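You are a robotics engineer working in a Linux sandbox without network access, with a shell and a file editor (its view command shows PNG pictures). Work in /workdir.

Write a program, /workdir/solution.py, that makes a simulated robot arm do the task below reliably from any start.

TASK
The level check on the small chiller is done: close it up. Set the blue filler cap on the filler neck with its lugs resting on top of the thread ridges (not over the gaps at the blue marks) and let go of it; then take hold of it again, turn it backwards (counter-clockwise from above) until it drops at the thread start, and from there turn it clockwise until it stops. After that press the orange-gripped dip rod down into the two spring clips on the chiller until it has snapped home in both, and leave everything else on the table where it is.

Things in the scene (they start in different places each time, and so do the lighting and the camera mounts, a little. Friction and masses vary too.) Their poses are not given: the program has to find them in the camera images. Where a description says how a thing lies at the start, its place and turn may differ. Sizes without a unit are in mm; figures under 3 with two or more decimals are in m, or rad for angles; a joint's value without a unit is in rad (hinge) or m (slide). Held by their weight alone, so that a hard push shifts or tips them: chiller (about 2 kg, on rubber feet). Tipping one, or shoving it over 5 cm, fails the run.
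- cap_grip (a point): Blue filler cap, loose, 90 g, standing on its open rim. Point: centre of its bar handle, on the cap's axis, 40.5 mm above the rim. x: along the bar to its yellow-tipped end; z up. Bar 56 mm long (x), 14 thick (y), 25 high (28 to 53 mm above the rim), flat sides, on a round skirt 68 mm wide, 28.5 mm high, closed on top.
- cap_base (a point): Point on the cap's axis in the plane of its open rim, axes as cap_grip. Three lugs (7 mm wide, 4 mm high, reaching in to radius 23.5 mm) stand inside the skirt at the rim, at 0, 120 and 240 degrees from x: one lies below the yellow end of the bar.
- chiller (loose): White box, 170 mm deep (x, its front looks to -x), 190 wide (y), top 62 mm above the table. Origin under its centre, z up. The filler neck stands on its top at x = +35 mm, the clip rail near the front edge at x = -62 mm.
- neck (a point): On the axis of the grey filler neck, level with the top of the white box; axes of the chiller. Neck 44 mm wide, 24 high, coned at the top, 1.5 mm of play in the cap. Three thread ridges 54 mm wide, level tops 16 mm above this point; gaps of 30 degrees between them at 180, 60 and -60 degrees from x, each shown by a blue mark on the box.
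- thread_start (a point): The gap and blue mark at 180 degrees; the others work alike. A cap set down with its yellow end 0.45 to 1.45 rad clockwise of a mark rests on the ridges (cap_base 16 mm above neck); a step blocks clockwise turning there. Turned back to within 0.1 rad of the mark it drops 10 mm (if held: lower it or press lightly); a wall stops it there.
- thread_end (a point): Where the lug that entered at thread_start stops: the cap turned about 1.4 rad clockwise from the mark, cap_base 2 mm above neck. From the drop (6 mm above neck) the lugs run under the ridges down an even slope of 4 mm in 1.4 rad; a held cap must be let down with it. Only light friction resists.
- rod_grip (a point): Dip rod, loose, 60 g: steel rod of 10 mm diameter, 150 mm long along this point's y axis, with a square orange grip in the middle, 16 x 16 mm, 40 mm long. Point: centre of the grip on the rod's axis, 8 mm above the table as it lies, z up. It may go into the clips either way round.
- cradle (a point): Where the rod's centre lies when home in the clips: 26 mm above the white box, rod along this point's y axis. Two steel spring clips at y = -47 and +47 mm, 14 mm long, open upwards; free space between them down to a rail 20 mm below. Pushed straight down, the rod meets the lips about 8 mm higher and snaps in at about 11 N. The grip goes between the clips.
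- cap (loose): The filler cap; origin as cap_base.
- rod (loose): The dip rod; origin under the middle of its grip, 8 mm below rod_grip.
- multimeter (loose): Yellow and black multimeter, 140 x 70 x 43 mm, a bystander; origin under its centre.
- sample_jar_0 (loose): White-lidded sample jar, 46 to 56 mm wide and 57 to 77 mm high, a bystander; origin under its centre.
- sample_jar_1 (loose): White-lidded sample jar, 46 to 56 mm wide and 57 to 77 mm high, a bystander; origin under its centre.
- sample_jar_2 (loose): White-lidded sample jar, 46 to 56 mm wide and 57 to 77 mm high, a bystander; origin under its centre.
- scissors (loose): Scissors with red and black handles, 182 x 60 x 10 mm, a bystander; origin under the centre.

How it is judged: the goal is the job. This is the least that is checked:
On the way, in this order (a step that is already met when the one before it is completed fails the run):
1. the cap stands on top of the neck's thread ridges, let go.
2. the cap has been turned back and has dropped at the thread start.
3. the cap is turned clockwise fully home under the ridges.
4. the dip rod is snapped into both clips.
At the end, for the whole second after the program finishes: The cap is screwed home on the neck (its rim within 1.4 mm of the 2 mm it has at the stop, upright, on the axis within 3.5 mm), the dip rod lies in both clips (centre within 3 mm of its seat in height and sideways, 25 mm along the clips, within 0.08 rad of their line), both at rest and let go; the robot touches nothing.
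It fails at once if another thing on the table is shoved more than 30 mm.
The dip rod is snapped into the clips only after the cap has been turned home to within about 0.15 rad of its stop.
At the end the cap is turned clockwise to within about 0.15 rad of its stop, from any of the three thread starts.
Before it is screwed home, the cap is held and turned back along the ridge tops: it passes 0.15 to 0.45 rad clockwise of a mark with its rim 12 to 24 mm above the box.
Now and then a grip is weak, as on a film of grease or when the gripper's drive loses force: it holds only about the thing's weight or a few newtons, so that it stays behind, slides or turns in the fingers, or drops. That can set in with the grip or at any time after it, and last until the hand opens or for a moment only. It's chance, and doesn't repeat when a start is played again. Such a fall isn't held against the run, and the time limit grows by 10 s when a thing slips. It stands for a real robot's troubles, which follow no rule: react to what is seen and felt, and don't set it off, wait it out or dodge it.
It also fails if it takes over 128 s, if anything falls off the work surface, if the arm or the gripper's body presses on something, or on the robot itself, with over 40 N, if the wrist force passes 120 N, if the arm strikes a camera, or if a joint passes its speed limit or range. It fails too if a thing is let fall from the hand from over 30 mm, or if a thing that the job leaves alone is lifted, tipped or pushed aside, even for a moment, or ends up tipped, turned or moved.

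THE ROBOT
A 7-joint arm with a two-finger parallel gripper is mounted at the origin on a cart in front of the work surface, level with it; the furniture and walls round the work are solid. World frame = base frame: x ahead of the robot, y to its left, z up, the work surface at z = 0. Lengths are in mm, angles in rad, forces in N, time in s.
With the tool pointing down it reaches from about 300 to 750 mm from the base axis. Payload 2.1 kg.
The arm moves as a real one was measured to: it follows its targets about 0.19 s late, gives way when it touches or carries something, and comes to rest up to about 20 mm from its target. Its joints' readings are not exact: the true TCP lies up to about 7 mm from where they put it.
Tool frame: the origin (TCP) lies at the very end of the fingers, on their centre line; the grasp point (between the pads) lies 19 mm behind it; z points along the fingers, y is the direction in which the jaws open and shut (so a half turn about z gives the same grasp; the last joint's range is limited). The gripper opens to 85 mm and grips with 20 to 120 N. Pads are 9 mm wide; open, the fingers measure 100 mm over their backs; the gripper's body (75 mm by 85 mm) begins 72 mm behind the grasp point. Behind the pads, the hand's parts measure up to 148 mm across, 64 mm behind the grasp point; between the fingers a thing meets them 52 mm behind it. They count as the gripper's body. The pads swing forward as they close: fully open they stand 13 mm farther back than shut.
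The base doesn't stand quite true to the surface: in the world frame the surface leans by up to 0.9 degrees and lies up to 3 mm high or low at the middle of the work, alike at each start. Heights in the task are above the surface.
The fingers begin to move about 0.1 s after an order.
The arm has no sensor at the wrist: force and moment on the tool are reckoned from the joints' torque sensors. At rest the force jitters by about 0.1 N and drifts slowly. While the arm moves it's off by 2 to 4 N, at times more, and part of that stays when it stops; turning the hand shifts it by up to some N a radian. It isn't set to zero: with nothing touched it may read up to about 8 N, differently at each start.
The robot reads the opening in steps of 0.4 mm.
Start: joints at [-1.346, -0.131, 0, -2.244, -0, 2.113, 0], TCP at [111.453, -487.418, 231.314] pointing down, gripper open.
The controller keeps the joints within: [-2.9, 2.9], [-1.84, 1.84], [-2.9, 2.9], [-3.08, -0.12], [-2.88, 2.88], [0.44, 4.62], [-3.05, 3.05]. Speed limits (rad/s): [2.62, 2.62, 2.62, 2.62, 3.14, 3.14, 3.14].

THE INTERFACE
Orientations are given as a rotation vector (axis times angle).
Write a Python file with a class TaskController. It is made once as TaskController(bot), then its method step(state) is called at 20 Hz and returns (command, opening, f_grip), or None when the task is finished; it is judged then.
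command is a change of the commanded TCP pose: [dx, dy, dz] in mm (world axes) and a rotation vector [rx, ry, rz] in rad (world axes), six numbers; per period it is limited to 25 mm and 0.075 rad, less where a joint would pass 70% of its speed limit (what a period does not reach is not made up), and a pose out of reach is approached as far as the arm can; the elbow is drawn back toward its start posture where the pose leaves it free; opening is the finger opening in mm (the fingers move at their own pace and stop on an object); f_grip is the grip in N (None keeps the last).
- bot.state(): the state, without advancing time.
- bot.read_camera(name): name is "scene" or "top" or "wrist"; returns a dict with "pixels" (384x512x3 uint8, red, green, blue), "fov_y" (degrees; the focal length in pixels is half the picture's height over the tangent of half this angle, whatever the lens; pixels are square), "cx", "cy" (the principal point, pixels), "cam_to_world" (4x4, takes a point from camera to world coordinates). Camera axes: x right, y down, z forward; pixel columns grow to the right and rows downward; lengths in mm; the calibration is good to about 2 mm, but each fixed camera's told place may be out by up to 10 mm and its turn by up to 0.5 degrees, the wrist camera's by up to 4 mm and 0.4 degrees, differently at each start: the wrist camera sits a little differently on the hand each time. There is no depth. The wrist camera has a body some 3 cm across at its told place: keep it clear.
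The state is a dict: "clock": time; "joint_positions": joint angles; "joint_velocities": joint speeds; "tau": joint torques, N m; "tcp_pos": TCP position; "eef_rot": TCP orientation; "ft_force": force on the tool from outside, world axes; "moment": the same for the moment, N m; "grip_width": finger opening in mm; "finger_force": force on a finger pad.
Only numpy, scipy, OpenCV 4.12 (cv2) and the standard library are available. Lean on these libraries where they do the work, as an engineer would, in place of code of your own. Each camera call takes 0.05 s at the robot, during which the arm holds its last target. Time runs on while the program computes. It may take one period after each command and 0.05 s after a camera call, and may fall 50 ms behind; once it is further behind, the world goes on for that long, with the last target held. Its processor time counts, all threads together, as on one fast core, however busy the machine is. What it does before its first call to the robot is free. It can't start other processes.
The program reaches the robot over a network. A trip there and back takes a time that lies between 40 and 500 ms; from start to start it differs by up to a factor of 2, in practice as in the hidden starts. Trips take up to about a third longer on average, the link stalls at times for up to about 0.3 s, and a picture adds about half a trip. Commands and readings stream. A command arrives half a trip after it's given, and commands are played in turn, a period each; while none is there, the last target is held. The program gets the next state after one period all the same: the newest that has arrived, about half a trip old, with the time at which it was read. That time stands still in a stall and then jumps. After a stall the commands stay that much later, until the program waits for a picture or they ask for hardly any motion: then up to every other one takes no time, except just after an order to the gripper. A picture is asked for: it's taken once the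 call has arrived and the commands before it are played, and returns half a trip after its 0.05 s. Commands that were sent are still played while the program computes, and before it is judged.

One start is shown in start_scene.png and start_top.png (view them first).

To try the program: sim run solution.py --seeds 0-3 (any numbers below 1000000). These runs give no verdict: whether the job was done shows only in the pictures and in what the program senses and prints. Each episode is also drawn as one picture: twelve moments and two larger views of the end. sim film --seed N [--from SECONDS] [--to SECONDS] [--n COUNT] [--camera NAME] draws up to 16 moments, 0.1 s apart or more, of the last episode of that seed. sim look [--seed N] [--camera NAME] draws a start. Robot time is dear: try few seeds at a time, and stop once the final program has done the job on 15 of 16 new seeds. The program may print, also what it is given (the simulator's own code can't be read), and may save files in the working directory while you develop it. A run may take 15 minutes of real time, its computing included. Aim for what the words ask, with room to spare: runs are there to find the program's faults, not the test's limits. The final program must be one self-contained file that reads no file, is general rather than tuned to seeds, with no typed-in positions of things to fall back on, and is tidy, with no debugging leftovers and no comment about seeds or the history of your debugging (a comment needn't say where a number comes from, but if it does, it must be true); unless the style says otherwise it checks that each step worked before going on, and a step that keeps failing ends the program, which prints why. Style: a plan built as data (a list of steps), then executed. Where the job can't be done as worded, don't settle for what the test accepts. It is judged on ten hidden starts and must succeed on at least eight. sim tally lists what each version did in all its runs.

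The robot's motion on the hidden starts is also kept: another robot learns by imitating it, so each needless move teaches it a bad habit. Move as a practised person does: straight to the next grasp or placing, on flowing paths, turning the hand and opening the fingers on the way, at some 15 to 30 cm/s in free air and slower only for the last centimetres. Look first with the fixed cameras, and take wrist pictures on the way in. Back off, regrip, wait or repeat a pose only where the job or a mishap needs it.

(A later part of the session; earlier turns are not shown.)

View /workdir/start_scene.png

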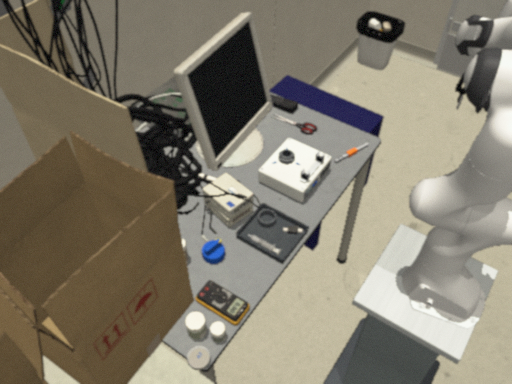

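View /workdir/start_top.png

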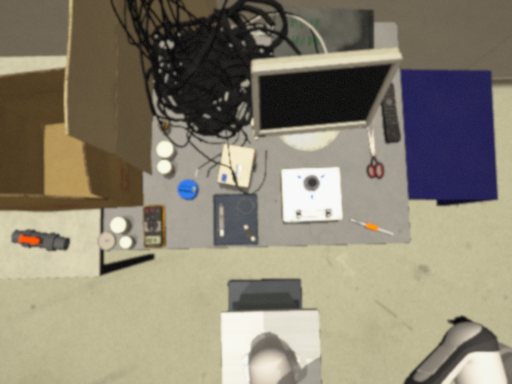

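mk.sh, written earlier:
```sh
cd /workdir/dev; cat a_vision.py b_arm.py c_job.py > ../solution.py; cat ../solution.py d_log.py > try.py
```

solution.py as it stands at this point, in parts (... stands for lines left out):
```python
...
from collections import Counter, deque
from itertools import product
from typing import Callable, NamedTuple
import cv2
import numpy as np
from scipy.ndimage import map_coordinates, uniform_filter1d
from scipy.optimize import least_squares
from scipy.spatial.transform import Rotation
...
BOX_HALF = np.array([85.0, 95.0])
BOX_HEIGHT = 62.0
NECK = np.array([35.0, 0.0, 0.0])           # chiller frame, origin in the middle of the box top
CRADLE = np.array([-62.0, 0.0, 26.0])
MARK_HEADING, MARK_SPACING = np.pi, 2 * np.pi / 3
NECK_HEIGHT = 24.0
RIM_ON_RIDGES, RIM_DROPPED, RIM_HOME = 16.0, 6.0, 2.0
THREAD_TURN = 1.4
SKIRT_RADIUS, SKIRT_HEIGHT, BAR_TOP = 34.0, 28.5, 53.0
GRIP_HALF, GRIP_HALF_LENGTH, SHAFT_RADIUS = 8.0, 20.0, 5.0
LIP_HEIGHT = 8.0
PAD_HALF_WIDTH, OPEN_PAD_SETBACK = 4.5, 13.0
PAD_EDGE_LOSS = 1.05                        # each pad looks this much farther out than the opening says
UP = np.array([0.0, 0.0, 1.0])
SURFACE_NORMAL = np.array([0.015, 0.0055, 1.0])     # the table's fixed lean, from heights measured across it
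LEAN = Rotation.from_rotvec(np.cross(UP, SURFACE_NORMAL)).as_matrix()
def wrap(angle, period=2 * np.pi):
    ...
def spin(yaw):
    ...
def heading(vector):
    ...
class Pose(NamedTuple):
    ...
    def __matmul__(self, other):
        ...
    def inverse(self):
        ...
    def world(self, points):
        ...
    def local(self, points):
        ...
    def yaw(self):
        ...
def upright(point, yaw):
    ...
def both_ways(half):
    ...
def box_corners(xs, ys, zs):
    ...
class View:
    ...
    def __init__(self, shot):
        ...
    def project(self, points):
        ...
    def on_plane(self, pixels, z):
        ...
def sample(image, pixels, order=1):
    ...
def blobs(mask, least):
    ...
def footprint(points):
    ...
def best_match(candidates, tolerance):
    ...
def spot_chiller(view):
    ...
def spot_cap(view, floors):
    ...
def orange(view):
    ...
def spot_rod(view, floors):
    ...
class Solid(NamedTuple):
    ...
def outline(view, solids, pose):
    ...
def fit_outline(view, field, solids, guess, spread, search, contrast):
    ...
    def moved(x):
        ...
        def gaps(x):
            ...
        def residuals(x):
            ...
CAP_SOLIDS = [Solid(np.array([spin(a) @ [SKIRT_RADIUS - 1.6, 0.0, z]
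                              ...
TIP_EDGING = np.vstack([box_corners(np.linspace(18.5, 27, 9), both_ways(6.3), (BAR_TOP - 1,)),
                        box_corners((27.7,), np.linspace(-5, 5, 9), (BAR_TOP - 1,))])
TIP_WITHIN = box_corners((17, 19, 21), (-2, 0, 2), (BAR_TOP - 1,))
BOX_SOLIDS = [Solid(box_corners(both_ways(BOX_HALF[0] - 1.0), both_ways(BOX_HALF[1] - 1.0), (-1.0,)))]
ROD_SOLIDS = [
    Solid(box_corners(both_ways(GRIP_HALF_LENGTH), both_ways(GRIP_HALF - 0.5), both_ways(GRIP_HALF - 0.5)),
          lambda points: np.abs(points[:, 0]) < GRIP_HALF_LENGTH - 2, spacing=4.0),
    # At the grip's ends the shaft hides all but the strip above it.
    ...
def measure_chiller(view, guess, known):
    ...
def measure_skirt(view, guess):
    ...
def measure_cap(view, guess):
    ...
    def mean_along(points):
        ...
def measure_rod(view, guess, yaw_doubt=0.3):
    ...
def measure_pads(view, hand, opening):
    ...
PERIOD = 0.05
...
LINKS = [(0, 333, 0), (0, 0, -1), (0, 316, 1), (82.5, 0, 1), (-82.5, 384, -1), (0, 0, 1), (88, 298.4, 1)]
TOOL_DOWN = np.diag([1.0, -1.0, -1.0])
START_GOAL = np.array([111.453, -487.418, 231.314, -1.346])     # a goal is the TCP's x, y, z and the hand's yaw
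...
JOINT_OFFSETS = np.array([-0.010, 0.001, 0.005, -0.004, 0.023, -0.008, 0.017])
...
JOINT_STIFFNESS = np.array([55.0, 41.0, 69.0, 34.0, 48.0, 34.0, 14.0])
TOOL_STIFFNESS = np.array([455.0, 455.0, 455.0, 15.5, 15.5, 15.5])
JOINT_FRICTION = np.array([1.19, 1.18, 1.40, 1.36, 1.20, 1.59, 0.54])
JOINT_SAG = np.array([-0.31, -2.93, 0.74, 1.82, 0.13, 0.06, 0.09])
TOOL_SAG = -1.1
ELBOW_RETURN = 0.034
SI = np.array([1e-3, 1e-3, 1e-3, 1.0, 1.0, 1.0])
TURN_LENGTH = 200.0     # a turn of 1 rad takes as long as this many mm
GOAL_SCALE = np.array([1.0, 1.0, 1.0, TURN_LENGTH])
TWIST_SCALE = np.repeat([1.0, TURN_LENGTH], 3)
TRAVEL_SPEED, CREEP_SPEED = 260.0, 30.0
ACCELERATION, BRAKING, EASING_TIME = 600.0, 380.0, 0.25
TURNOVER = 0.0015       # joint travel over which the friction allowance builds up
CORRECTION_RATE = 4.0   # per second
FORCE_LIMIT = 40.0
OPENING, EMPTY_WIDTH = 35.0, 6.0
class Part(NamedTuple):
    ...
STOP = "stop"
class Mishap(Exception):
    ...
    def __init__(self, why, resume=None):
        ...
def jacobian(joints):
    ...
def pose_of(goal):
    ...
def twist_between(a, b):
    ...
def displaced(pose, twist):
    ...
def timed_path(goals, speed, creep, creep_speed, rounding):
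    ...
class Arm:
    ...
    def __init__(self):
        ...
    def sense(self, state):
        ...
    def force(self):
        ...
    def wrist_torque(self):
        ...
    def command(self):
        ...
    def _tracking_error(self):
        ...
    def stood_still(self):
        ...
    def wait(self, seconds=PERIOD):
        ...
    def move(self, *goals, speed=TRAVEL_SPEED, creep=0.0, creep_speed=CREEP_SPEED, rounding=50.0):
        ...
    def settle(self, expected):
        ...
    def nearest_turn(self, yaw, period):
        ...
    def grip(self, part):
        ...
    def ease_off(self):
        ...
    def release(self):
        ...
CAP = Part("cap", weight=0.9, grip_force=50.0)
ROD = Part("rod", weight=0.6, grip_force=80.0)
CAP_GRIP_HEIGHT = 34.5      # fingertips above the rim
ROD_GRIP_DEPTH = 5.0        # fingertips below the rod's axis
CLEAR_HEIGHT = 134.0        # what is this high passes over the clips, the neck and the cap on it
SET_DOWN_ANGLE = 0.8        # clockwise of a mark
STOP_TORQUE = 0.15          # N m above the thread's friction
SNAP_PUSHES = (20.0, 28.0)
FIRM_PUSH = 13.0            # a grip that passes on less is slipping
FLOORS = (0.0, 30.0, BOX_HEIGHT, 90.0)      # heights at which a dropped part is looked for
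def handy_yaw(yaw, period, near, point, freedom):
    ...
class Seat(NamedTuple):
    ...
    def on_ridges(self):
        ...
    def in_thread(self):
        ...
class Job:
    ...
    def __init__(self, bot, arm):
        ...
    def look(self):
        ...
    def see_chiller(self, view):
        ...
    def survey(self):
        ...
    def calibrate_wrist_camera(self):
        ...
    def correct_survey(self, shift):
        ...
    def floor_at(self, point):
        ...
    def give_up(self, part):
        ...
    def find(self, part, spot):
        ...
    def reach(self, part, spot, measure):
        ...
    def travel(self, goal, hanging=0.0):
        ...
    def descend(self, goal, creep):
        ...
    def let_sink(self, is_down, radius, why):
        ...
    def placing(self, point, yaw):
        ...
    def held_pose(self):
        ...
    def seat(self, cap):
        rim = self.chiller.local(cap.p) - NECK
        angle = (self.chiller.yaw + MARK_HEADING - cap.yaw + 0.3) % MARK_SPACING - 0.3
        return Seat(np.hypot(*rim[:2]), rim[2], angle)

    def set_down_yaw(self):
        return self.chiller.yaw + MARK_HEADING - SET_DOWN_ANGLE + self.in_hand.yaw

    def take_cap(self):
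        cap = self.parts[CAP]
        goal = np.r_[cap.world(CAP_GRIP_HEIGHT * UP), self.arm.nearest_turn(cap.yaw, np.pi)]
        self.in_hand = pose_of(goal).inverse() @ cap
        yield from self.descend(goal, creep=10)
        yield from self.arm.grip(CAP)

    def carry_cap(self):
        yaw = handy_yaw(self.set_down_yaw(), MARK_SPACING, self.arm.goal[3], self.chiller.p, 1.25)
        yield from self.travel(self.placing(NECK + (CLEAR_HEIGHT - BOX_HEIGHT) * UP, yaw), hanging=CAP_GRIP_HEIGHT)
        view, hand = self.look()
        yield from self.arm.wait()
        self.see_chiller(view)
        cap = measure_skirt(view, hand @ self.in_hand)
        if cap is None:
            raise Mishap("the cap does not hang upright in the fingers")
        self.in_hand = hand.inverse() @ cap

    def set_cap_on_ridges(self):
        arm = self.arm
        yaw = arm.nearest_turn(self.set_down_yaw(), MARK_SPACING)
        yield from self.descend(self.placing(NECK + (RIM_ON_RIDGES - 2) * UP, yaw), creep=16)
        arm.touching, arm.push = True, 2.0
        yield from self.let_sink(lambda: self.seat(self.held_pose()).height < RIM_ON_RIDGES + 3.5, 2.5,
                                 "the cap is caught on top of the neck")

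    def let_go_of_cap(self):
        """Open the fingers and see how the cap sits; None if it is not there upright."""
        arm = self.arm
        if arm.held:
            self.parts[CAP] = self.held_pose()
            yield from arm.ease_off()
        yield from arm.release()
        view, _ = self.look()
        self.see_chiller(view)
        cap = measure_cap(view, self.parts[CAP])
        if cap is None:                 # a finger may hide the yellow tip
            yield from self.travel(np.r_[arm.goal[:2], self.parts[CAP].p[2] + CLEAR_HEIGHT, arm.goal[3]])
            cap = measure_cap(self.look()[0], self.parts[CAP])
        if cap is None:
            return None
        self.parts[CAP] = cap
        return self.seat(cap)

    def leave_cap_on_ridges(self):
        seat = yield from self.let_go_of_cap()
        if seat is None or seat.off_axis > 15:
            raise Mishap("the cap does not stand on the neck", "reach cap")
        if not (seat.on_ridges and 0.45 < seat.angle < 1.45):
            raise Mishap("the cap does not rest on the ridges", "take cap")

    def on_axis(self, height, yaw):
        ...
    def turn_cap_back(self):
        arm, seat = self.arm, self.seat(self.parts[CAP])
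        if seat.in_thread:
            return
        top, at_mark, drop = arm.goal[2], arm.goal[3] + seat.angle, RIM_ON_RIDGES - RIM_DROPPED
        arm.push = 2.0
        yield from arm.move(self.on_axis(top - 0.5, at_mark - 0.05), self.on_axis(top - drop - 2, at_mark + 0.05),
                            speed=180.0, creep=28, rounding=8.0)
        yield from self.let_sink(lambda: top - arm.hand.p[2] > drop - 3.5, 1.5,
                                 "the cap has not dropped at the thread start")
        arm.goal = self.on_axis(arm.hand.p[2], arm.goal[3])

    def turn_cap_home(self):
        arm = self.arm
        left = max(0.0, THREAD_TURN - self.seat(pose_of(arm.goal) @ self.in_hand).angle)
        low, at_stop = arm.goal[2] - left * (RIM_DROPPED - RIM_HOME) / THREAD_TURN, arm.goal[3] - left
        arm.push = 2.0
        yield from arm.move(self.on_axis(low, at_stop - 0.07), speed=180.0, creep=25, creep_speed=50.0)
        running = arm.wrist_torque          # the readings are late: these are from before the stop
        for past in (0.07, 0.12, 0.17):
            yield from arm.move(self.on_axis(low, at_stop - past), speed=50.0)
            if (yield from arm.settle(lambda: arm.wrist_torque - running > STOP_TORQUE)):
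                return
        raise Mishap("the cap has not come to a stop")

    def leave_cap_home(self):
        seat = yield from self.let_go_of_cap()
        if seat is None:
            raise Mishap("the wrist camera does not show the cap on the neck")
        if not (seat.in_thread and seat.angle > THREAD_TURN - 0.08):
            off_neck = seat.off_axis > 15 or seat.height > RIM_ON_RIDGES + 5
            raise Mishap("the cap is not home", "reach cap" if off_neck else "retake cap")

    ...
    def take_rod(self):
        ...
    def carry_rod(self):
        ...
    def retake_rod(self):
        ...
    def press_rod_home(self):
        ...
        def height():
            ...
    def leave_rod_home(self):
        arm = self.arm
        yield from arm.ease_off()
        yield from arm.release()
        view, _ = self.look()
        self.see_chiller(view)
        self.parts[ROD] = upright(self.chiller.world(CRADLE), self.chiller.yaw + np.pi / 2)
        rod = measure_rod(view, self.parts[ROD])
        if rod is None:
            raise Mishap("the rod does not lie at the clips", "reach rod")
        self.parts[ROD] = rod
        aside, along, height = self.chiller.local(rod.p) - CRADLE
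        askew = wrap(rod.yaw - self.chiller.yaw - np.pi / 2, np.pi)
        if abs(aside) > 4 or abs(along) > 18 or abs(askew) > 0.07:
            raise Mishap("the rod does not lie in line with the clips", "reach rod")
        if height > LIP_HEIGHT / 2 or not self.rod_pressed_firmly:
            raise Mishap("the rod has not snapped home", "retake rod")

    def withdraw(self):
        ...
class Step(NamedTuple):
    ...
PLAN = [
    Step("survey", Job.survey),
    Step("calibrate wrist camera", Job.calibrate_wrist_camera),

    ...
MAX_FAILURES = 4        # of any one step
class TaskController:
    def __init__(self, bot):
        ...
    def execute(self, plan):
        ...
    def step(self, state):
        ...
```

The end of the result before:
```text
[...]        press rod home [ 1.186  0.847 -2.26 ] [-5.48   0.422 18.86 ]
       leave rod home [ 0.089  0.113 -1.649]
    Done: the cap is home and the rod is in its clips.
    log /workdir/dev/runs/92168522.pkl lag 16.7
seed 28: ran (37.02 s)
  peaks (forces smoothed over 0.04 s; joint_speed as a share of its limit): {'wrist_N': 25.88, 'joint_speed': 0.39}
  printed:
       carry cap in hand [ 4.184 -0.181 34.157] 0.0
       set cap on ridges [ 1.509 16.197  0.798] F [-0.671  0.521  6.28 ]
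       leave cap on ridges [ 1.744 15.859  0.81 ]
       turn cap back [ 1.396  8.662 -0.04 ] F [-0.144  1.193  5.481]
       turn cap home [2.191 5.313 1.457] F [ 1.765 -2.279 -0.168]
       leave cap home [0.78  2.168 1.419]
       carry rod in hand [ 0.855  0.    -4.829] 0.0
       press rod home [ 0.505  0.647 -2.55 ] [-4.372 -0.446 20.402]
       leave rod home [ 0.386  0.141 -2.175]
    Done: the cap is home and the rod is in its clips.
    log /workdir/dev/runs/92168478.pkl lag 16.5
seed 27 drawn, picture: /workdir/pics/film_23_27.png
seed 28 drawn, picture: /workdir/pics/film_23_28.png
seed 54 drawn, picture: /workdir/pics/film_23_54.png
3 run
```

```bash
cd /workdir/dev; python3 - <<'E'
def sub(s,a,b):
    assert a in s,a
    return s.replace(a,b)
s=open('c_job.py').read()
i=s.index("    def take_cap");j=s.index("    def carry_cap")
s=s[:i]+'''    def take_cap(self):
        """Grip the bar, moving only if the fingers are not round it already."""
        arm, cap = self.arm, self.parts[CAP]
        grip = cap.world(CAP_GRIP_HEIGHT * UP)
        goal = np.r_[grip, arm.nearest_turn(cap.yaw, np.pi)]
        miss = np.r_[pose_of(arm.goal).local(grip), goal[3] - arm.goal[3]]
        in_place = np.all(np.abs(miss) < (5.0, 2.5, 3.0, 0.045))
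        seen = pose_of(arm.goal if in_place else goal).inverse() @ cap
        self.in_hand = Pose(seen.R, seen.p * (1, 0, 1))     # the pads centre the bar between them
        if not in_place:
            yield from self.descend(goal, creep=10)
        yield from arm.grip(CAP)

'''+s[j:]
s=sub(s,"lambda: top - arm.hand.p[2] > drop - 3.5, 1.5,","lambda: self.seat(self.held_pose()).height < RIM_DROPPED + 4.5, 1.5,")
s=sub(s,'''        seat = yield from self.let_go_of_cap()
        if seat is None or seat.off_axis > 15:''','''        seat = yield from self.let_go_of_cap(rest=0.25)
        if seat is None or seat.off_axis > 15:''')
s=sub(s,"def let_go_of_cap(self):","def let_go_of_cap(self, rest=0.0):")
s=sub(s,'''        yield from arm.release()
        view, _ = self.look()
        self.see_chiller(view)
        cap =''','''        yield from arm.release()
        yield from arm.wait(rest)
        view, _ = self.look()
        self.see_chiller(view)
        cap =''')
s=sub(s,"Open the fingers and see how the cap sits;","Open the fingers, let the cap come to rest and see how it sits;")
open('c_job.py','w').write(s)
E
sh mk.sh; awk 'length>120' ../solution.py; cd ..; sim run dev/try.py --seeds 28,100; cd dev; python3 pl.py - 10 24 | head -1
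```

View /workdir/m.png

```text
seed 28: ran (38.57 s)
  peaks (forces smoothed over 0.04 s; joint_speed as a share of its limit): {'wrist_N': 26.69, 'joint_speed': 0.39}
  printed:
       carry cap in hand [ 4.184 -0.181 34.157] 0.0
       set cap on ridges [ 1.509 16.197  0.798] F [-0.667  0.518  6.25 ]
       leave cap on ridges [ 1.846 15.523  0.81 ]
       turn cap back [ 1.654  7.467 -0.04 ] F [-0.339  0.706  4.481]
       turn cap home [2.597 3.925 1.495] F [ 1.364 -2.467  0.148]
       leave cap home [0.813 2.143 1.416]
       carry rod in hand [ 0.606  0.    -4.161] 0.0
       press rod home [ 0.513  0.486 -2.963] [-5.148  0.069 16.675]
       leave rod home [ 0.426 -0.1   -2.57 ]
    Done: the cap is home and the rod is in its clips.
    log /workdir/dev/runs/92169415.pkl lag 16.6
seed 100: ran (37.45 s)
  peaks (forces smoothed over 0.04 s; joint_speed as a share of its limit): {'wrist_N': 26.61, 'joint_speed': 0.35}
  printed:
       carry cap in hand [-0.017 -0.302 33.637] 3.14
       set cap on ridges [ 1.074 16.804  0.804] F [-1.536  2.474  3.963]
       leave cap on ridges [ 1.319 16.412  0.805]
       turn cap back [ 0.48   6.123 -0.043] F [0.741 1.171 1.423]
       turn cap home [1.254 2.717 1.453] F [-0.492 -0.699 -0.217]
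       leave cap home [0.774 2.228 1.385]
       carry rod in hand [-0.436  0.    -6.719] 0.0
       press rod home [ 1.319  0.134 -1.485] [-5.116  0.958 18.72 ]
       leave rod home [ 0.33  -0.357 -0.057]
    Done: the cap is home and the rod is in its clips.
    log /workdir/dev/runs/92169452.pkl lag 16.5
seed 28 drawn, picture: /workdir/pics/film_25_28.png
seed 100 drawn, picture: /workdir/pics/film_25_100.png
2 run
0.0 reach cap | 3.5 take cap | 6.2 carry cap | 9.0 set cap on ridges | 11.1 leave cap on ridges | 11.7 retake cap | 13.1 turn cap back | 16.2 turn cap home | 19.6 leave cap home | 20.0 reach rod | 23.9 take rod | 26.7 carry rod | 30.6 press rod home | 33.4 leave rod home | 33.9 withdraw |
```

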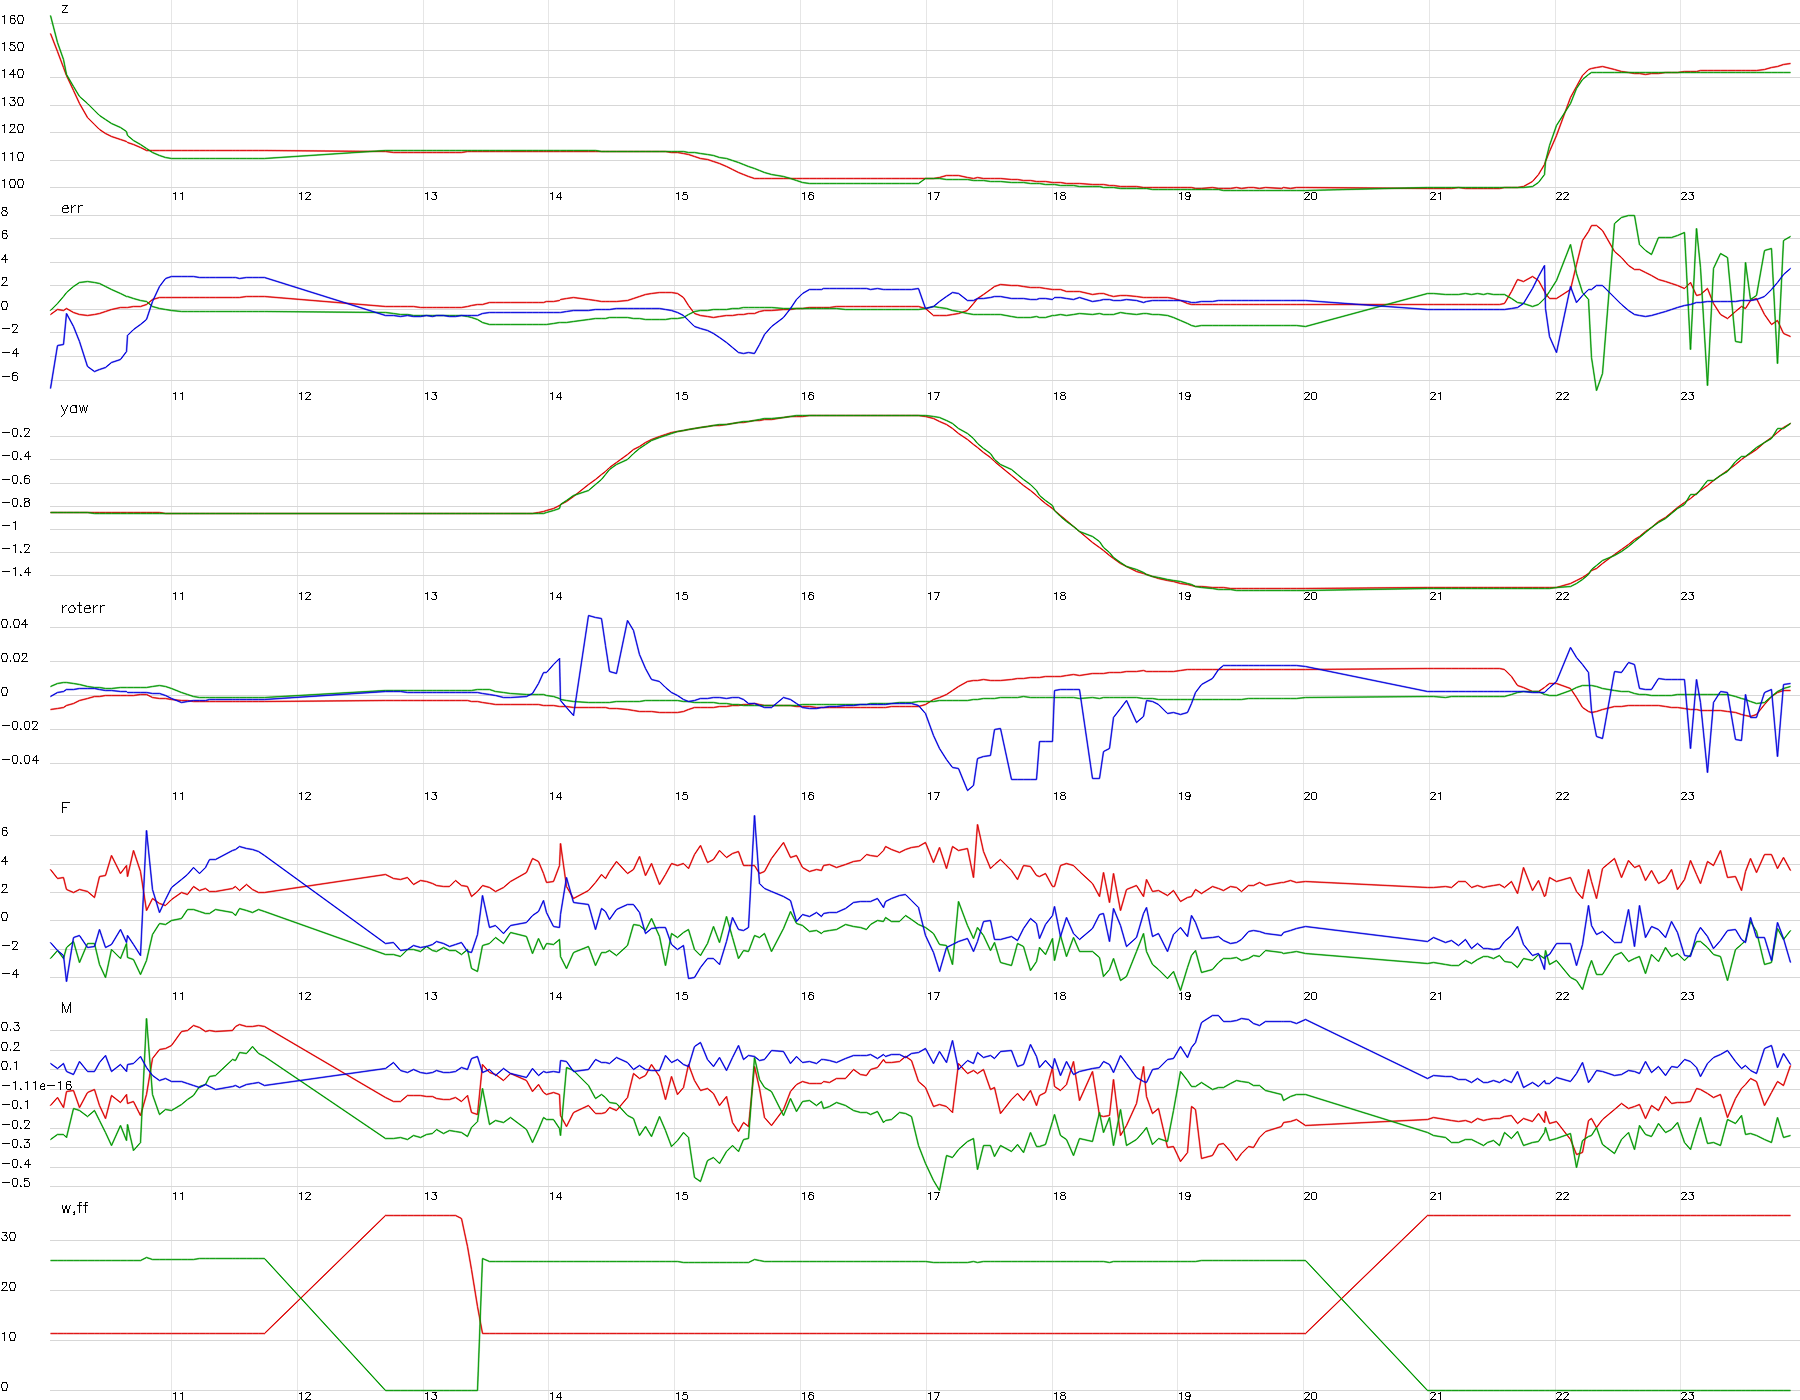

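```bash
cd /workdir/dev; sed -i 's/at_stop - 0.07), speed=180.0, creep=25/at_stop - STOP_OVERRUNS[0]), speed=180.0, creep=28/; s/for past in (0.07, 0.12, 0.17):/for past in STOP_OVERRUNS:/; s/^STOP_TORQUE = 0.15 .*/&\nSTOP_OVERRUNS = (0.09, 0.14, 0.19)          # asked of the soft wrist beyond the stop, until the stop is felt/' c_job.py; sh mk.sh; awk 'length>120' ../solution.py; cd ..; sim run solution.py --seeds 1000-1007
```

```text
seed 1000: ran (37.42 s)
  peaks (forces smoothed over 0.04 s; joint_speed as a share of its limit): {'wrist_N': 27.48, 'joint_speed': 0.4}
  printed:
    Done: the cap is home and the rod is in its clips.
seed 1001: ran (36.23 s)
  peaks (forces smoothed over 0.04 s; joint_speed as a share of its limit): {'wrist_N': 24.89, 'joint_speed': 0.39}
  printed:
    Done: the cap is home and the rod is in its clips.
seed 1002: ran (35.86 s)
  peaks (forces smoothed over 0.04 s; joint_speed as a share of its limit): {'wrist_N': 24.24, 'joint_speed': 0.37}
  printed:
    Done: the cap is home and the rod is in its clips.
seed 1003: ran (37.12 s)
  peaks (forces smoothed over 0.04 s; joint_speed as a share of its limit): {'wrist_N': 28.58, 'joint_speed': 0.29}
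  printed:
    Done: the cap is home and the rod is in its clips.
seed 1004: ran (36.58 s)
  peaks (forces smoothed over 0.04 s; joint_speed as a share of its limit): {'wrist_N': 26.5, 'joint_speed': 0.28}
  printed:
    Done: the cap is home and the rod is in its clips.
seed 1005: ran (36.98 s)
  peaks (forces smoothed over 0.04 s; joint_speed as a share of its limit): {'wrist_N': 25.2, 'joint_speed': 0.3}
  printed:
    Done: the cap is home and the rod is in its clips.
seed 1006: ran (42.39 s)
  peaks (forces smoothed over 0.04 s; joint_speed as a share of its limit): {'wrist_N': 25.49, 'joint_speed': 0.44}
  printed:
    Done: the cap is home and the rod is in its clips.
seed 1007: ran (35.66 s)
  peaks (forces smoothed over 0.04 s; joint_speed as a share of its limit): {'wrist_N': 25.08, 'joint_speed': 0.35}
  printed:
    Done: the cap is home and the rod is in its clips.
seed 1000 drawn, picture: /workdir/pics/film_33_1000.png
seed 1001 drawn, picture: /workdir/pics/film_33_1001.png
seed 1002 drawn, picture: /workdir/pics/film_33_1002.png
seed 1003 drawn, picture: /workdir/pics/film_33_1003.png
seed 1004 drawn, picture: /workdir/pics/film_33_1004.png
seed 1005 drawn, picture: /workdir/pics/film_33_1005.png
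seed 1006 drawn, picture: /workdir/pics/film_33_1006.png
seed 1007 drawn, picture: /workdir/pics/film_33_1007.png
8 run
```

```bash
cd /workdir; sim run solution.py --seeds 1008-1015; python3 - <<'E'
import cv2,glob,numpy as np
I=[cv2.imread(glob.glob(f'pics/film_*_{s}.png')[0]) for s in range(1000,1016)]
W=[i[675:,:600][40:400,40:560] for i in I]
cv2.imwrite('m.png',np.vstack([np.hstack(W[k:k+4]) for k in range(0,16,4)]))
E
```

View /workdir/m.png

```text
seed 1008: ran (37.49 s)
  peaks (forces smoothed over 0.04 s; joint_speed as a share of its limit): {'wrist_N': 25.64, 'joint_speed': 0.43}
  printed:
    Done: the cap is home and the rod is in its clips.
seed 1009: ran (37.68 s)
  peaks (forces smoothed over 0.04 s; joint_speed as a share of its limit): {'wrist_N': 25.74, 'joint_speed': 0.44}
  printed:
    Done: the cap is home and the rod is in its clips.
seed 1010: ran (37.08 s)
  peaks (forces smoothed over 0.04 s; joint_speed as a share of its limit): {'wrist_N': 26.13, 'joint_speed': 0.37}
  printed:
    Done: the cap is home and the rod is in its clips.
seed 1011: ran (36.01 s)
  peaks (forces smoothed over 0.04 s; joint_speed as a share of its limit): {'wrist_N': 28.17, 'joint_speed': 0.34}
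  printed:
    Done: the cap is home and the rod is in its clips.
seed 1012: ran (35.25 s)
  peaks (forces smoothed over 0.04 s; joint_speed as a share of its limit): {'wrist_N': 25.44, 'joint_speed': 0.39}
  printed:
    Done: the cap is home and the rod is in its clips.
seed 1013: ran (34.33 s)
  peaks (forces smoothed over 0.04 s; joint_speed as a share of its limit): {'wrist_N': 25.66, 'joint_speed': 0.28}
  printed:
    Done: the cap is home and the rod is in its clips.
seed 1014: ran (37.44 s)
  peaks (forces smoothed over 0.04 s; joint_speed as a share of its limit): {'wrist_N': 25.78, 'joint_speed': 0.37}
  printed:
    Done: the cap is home and the rod is in its clips.
seed 1015: ran (35.68 s)
  peaks (forces smoothed over 0.04 s; joint_speed as a share of its limit): {'wrist_N': 25.67, 'joint_speed': 0.35}
  printed:
    Done: the cap is home and the rod is in its clips.
seed 1008 drawn, picture: /workdir/pics/film_41_1008.png
seed 1009 drawn, picture: /workdir/pics/film_41_1009.png
seed 1010 drawn, picture: /workdir/pics/film_41_1010.png
seed 1011 drawn, picture: /workdir/pics/film_41_1011.png
seed 1012 drawn, picture: /workdir/pics/film_41_1012.png
seed 1013 drawn, picture: /workdir/pics/film_41_1013.png
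seed 1014 drawn, picture: /workdir/pics/film_41_1014.png
seed 1015 drawn, picture: /workdir/pics/film_41_1015.png
8 run
```

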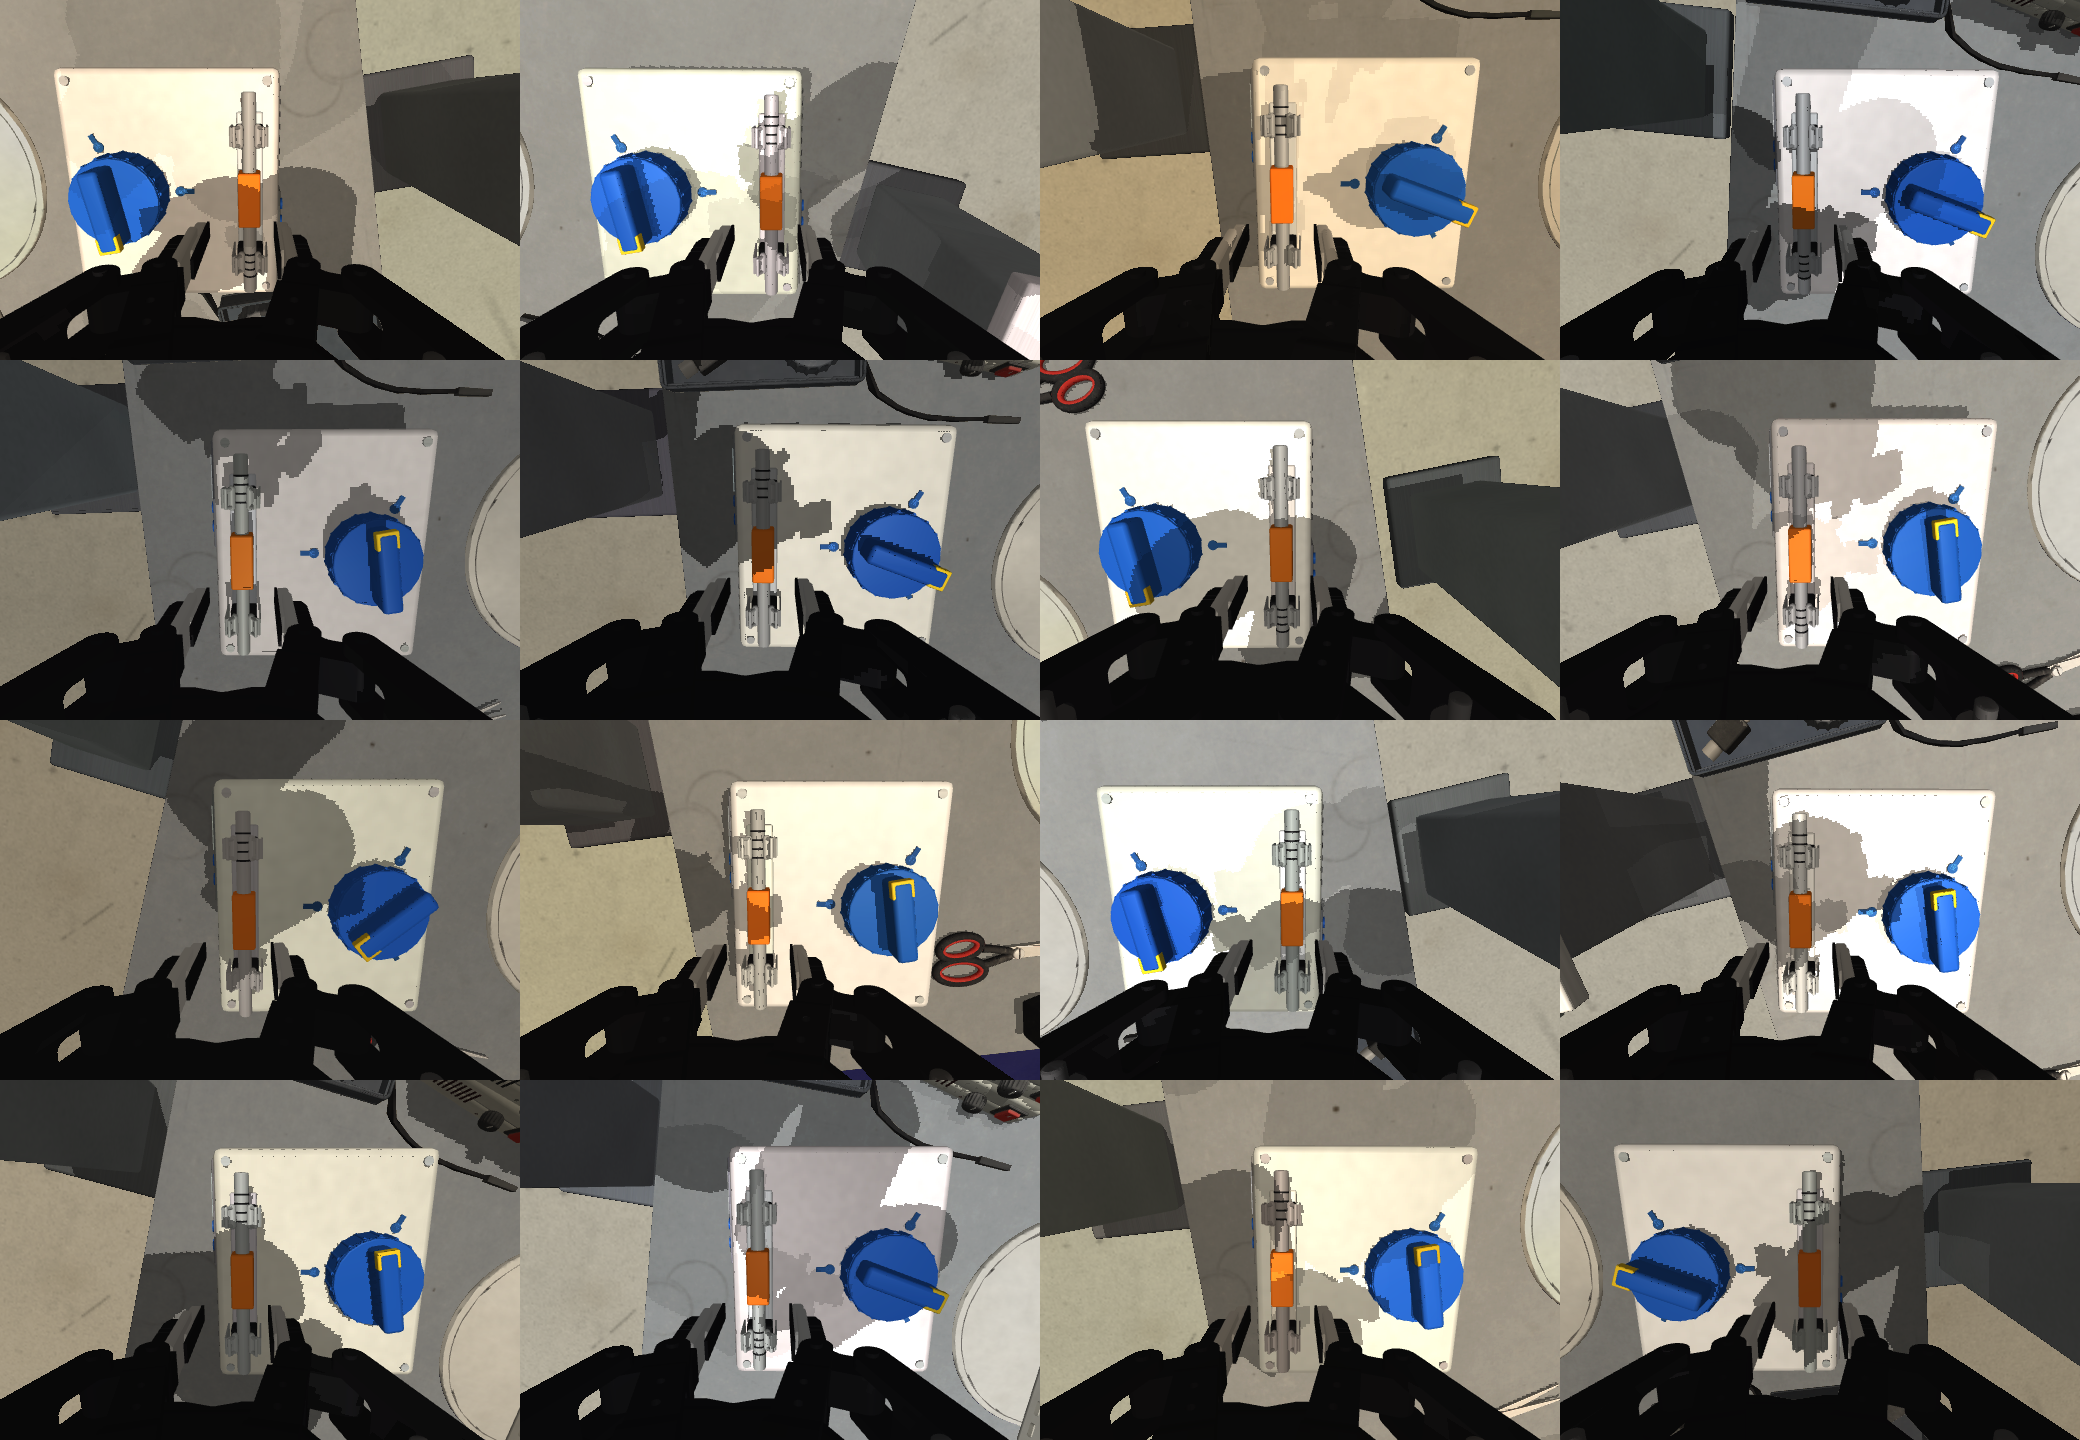

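```bash
cd /workdir && sim tally | tail -30; ls pics | grep -E '_10(0|1)[0-9]' ; wc -l solution.py; grep -nE 'open\(|imwrite|seed|np\.save' solution.py
```

```text
version 1, dev/p0.py: 2 runs, on seeds 0-1; peak wrist force 0 N, highest fall 0 mm, largest shift of a thing to be left alone 0 mm
version 2, dev/p1.py: 1 runs, on seeds 1; peak wrist force 20 N, highest fall 0 mm, largest shift of a thing to be left alone 0 mm
version 3, dev/try.py: 1 runs, on seeds 1; peak wrist force 10 N, highest fall 0 mm, largest shift of a thing to be left alone 0 mm
version 4, dev/try.py: 1 runs, on seeds 1; peak wrist force 27 N, highest fall 0 mm, largest shift of a thing to be left alone 0 mm
version 5, dev/try.py: 4 runs, on seeds 2-5; peak wrist force 30 N, highest fall 0 mm, largest shift of a thing to be left alone 0 mm
version 6, dev/try.py: 4 runs, on seeds 6-7,20,23; peak wrist force 28 N, highest fall 0 mm, largest shift of a thing to be left alone 0 mm
version 7, dev/fault.py: 2 runs, on seeds 8,10; peak wrist force 5 N, highest fall 83 mm, largest shift of a thing to be left alone 1 mm
version 8, dev/fault.py: 2 runs, on seeds 8,10; peak wrist force 24 N, highest fall 677 mm, largest shift of a thing to be left alone 30 mm
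version 9, dev/try.py: 3 runs, on seeds 27,36,51; peak wrist force 30 N, highest fall 0 mm, largest shift of a thing to be left alone 0 mm
version 10, dev/try.py: 3 runs, on seeds 27-28,54; peak wrist force 26 N, highest fall 0 mm, largest shift of a thing to be left alone 0 mm
version 11, dev/try.py: 2 runs, on seeds 28,100; peak wrist force 27 N, highest fall 0 mm, largest shift of a thing to be left alone 0 mm
version 12, solution.py as it stands: 16 runs, on seeds 1000-1015; peak wrist force 29 N, highest fall 0 mm, largest shift of a thing to be left alone 0 mm
film_33_1000.png
film_33_1001.png
film_33_1002.png
film_33_1003.png
film_33_1004.png
film_33_1005.png
film_33_1006.png
film_33_1007.png
film_41_1008.png
film_41_1009.png
film_41_1010.png
film_41_1011.png
film_41_1012.png
film_41_1013.png
film_41_1014.png
film_41_1015.png
983 solution.py
```

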